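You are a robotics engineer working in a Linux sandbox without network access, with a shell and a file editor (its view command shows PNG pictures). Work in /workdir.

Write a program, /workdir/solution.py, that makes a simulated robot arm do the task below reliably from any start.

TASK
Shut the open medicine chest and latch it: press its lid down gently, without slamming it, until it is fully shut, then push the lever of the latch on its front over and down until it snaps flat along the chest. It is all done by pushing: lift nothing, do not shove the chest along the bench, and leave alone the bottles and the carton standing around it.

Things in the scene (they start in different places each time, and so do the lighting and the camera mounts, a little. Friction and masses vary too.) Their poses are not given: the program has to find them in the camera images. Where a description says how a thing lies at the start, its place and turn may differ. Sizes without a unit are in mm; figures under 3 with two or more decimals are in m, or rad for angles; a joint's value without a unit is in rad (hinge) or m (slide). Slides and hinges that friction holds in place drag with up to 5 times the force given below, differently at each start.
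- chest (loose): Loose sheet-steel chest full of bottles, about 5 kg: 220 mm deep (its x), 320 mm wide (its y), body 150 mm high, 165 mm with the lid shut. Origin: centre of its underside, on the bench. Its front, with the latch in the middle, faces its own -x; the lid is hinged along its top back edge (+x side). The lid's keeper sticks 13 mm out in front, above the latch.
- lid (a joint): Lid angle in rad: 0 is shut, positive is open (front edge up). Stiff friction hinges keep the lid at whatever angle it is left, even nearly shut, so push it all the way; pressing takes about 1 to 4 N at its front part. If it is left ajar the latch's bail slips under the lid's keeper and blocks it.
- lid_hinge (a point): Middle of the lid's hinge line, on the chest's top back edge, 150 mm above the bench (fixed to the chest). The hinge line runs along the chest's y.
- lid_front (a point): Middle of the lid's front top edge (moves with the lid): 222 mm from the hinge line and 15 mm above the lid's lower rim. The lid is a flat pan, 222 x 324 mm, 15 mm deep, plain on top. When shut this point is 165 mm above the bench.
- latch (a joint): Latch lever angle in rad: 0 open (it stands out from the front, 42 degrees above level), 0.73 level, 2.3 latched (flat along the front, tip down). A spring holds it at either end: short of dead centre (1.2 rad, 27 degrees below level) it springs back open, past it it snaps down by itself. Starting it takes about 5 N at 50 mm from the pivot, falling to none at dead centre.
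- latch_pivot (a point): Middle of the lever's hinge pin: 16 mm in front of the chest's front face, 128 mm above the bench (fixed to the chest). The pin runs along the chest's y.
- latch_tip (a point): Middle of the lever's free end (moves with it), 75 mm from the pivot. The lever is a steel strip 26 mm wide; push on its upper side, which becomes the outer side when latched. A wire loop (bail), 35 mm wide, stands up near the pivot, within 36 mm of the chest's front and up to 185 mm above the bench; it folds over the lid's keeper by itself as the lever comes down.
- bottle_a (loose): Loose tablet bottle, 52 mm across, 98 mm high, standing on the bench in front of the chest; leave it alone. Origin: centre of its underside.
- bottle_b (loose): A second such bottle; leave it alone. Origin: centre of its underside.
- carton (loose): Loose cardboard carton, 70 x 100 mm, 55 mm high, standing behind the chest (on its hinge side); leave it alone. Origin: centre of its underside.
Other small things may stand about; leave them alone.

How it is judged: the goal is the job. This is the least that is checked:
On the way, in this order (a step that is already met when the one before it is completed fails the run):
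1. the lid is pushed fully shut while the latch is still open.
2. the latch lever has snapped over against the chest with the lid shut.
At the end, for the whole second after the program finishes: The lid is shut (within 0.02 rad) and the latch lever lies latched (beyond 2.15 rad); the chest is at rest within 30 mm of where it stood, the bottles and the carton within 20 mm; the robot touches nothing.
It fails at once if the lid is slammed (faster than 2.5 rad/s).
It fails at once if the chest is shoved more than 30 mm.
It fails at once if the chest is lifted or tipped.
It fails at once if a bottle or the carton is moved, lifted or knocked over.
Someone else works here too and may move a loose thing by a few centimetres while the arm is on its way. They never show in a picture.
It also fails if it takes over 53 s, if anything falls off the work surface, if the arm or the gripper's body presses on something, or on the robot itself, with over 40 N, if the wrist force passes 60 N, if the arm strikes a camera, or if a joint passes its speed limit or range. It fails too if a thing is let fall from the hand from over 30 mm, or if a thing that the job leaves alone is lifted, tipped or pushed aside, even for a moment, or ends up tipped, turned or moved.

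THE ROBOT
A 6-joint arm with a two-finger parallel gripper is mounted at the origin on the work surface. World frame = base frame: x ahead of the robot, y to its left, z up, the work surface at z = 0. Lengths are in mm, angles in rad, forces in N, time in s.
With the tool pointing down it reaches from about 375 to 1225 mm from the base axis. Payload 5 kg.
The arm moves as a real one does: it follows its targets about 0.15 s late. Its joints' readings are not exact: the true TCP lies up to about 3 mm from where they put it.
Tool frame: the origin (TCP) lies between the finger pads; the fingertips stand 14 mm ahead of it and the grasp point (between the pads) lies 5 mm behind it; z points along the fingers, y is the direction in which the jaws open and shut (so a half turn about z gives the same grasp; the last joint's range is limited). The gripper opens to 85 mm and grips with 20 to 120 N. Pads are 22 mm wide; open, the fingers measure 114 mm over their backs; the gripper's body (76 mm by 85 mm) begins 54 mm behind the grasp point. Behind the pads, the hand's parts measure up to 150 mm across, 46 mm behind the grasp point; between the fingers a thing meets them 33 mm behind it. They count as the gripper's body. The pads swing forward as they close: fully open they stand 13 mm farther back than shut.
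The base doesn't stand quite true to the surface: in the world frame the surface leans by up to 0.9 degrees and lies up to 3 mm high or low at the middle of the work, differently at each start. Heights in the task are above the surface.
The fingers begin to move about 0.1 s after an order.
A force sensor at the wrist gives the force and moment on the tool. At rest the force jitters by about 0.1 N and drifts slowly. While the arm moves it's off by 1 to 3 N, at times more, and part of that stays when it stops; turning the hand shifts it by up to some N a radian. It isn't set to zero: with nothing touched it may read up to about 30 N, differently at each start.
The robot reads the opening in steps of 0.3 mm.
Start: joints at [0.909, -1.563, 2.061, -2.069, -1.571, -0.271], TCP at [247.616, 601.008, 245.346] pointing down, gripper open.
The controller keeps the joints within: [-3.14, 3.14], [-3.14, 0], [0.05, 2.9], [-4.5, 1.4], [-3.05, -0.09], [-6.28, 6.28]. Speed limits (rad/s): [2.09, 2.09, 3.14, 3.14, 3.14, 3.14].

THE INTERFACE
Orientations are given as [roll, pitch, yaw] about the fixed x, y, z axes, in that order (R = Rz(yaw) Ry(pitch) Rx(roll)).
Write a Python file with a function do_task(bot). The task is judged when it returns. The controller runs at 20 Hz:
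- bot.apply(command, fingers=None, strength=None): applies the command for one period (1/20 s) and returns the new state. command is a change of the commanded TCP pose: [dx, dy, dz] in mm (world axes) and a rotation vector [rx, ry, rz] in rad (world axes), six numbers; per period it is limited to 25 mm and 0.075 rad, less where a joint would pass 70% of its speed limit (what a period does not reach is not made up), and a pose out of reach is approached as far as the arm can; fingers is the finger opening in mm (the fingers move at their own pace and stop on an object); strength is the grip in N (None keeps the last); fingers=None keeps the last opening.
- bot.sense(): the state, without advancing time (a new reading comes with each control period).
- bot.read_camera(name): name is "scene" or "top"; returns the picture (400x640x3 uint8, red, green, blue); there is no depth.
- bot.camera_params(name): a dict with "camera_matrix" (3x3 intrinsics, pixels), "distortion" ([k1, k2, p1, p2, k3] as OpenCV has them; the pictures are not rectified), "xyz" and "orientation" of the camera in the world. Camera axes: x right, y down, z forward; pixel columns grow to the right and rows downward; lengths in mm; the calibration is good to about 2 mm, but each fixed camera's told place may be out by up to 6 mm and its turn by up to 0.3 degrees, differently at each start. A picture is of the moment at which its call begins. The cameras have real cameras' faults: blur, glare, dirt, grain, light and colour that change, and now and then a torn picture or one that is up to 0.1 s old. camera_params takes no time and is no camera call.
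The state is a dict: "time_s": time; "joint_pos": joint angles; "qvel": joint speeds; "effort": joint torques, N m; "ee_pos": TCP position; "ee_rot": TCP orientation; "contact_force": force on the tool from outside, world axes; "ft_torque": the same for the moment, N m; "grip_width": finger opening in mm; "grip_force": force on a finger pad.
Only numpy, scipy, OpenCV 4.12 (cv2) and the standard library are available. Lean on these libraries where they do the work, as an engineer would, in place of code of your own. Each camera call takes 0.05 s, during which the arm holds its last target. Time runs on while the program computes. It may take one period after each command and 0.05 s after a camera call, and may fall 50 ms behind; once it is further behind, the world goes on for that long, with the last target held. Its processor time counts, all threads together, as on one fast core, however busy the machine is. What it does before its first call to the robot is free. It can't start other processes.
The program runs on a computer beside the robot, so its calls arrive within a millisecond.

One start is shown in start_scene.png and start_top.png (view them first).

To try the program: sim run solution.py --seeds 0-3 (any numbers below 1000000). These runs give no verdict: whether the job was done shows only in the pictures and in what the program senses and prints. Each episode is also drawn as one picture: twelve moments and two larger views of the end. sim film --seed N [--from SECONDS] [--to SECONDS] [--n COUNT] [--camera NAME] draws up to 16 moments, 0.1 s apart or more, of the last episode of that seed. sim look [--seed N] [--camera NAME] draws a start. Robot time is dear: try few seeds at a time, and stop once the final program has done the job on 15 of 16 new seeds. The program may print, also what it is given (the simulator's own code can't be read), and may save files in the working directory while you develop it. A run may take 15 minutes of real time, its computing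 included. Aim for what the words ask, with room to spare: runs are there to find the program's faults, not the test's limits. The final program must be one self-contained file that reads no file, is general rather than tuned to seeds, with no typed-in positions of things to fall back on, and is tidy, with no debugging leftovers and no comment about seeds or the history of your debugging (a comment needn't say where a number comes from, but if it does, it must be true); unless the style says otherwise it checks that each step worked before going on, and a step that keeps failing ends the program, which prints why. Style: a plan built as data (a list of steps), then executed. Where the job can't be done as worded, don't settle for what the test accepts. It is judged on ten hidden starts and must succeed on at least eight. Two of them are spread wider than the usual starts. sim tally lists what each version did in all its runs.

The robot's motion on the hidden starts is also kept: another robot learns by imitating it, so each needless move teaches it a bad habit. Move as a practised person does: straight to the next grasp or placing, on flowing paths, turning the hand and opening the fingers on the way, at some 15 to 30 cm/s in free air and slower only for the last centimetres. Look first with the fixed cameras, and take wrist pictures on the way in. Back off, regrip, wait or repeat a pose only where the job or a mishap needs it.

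View /workdir/start_scene.png

View /workdir/start_top.png

```bash
cd /workdir; ls -la; sim --help; sim run --help; sim look --help; sim film --help; nproc; python3 -c "import matplotlib, PIL"
```

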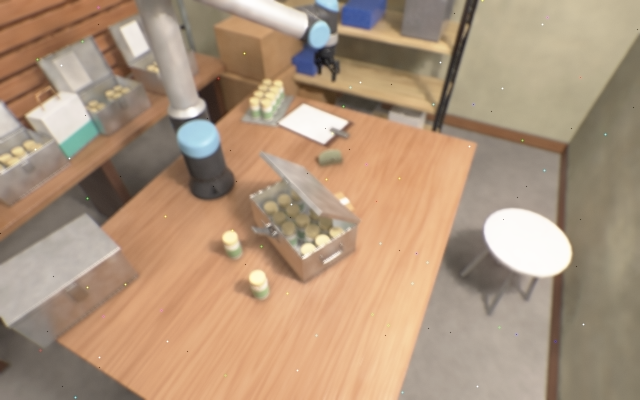

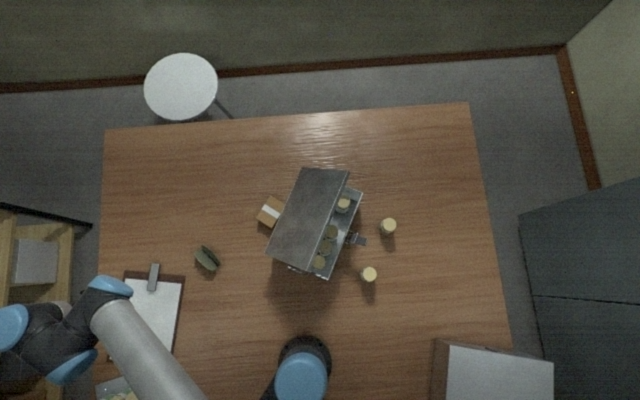

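```text
total 608
drwxr-xr-x  3 agent agent   4096 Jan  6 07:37 .
drwxr-xr-x 23 root  root    4096 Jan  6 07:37 ..
drwxr-xr-x  2 agent agent   4096 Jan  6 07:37 pics
-rw-r--r--  1 agent agent 285856 Jan  1  1970 start_scene.png
-rw-r--r--  1 agent agent 319740 Jan  1  1970 start_top.png
usage: sim [-h] {run,look,film,tally} ...

positional arguments:
  {run,look,film,tally}

options:
  -h, --help            show this help message and exit
usage: sim run [-h] [--seeds SEEDS] [--film] program

positional arguments:
  program

options:
  -h, --help     show this help message and exit
  --seeds SEEDS
  --film
usage: sim look [-h] [--seed SEED] [--camera CAMERA]

options:
  -h, --help       show this help message and exit
  --seed SEED
  --camera CAMERA
usage: sim film [-h] [--seed SEED] [--from START] [--to STOP] [--n N]
                [--camera CAMERA]

options:
  -h, --help       show this help message and exit
  --seed SEED
  --from START
  --to STOP
  --n N
  --camera CAMERA
4
Traceback (most recent call last):
  File "<string>", line 1, in <module>
    import matplotlib, PIL
ModuleNotFoundError: No module named 'matplotlib'
```

```bash
cd /workdir; for s in 0 1; do sim look --seed $s; done; sim look --seed 2 --camera top; ls -la pics; python3 -V; python3 -c "import cv2,scipy,numpy;print(cv2.__version__,scipy.__version__,numpy.__version__)"; sim tally
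```

```text
picture: /workdir/pics/look_1.png
picture: /workdir/pics/look_2.png
picture: /workdir/pics/look_3.png
total 1072
drwxr-xr-x 2 agent agent   4096 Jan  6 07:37 .
drwxr-xr-x 3 agent agent   4096 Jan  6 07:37 ..
-rw-r--r-- 1 agent agent 470831 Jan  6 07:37 look_1.png
-rw-r--r-- 1 agent agent 287994 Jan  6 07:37 look_2.png
-rw-r--r-- 1 agent agent 324096 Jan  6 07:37 look_3.png
Python 3.13.15
4.12.0 1.16.1 2.3.5
no runs yet
```

View /workdir/pics/look_1.png

View /workdir/pics/look_2.png

View /workdir/pics/look_3.png

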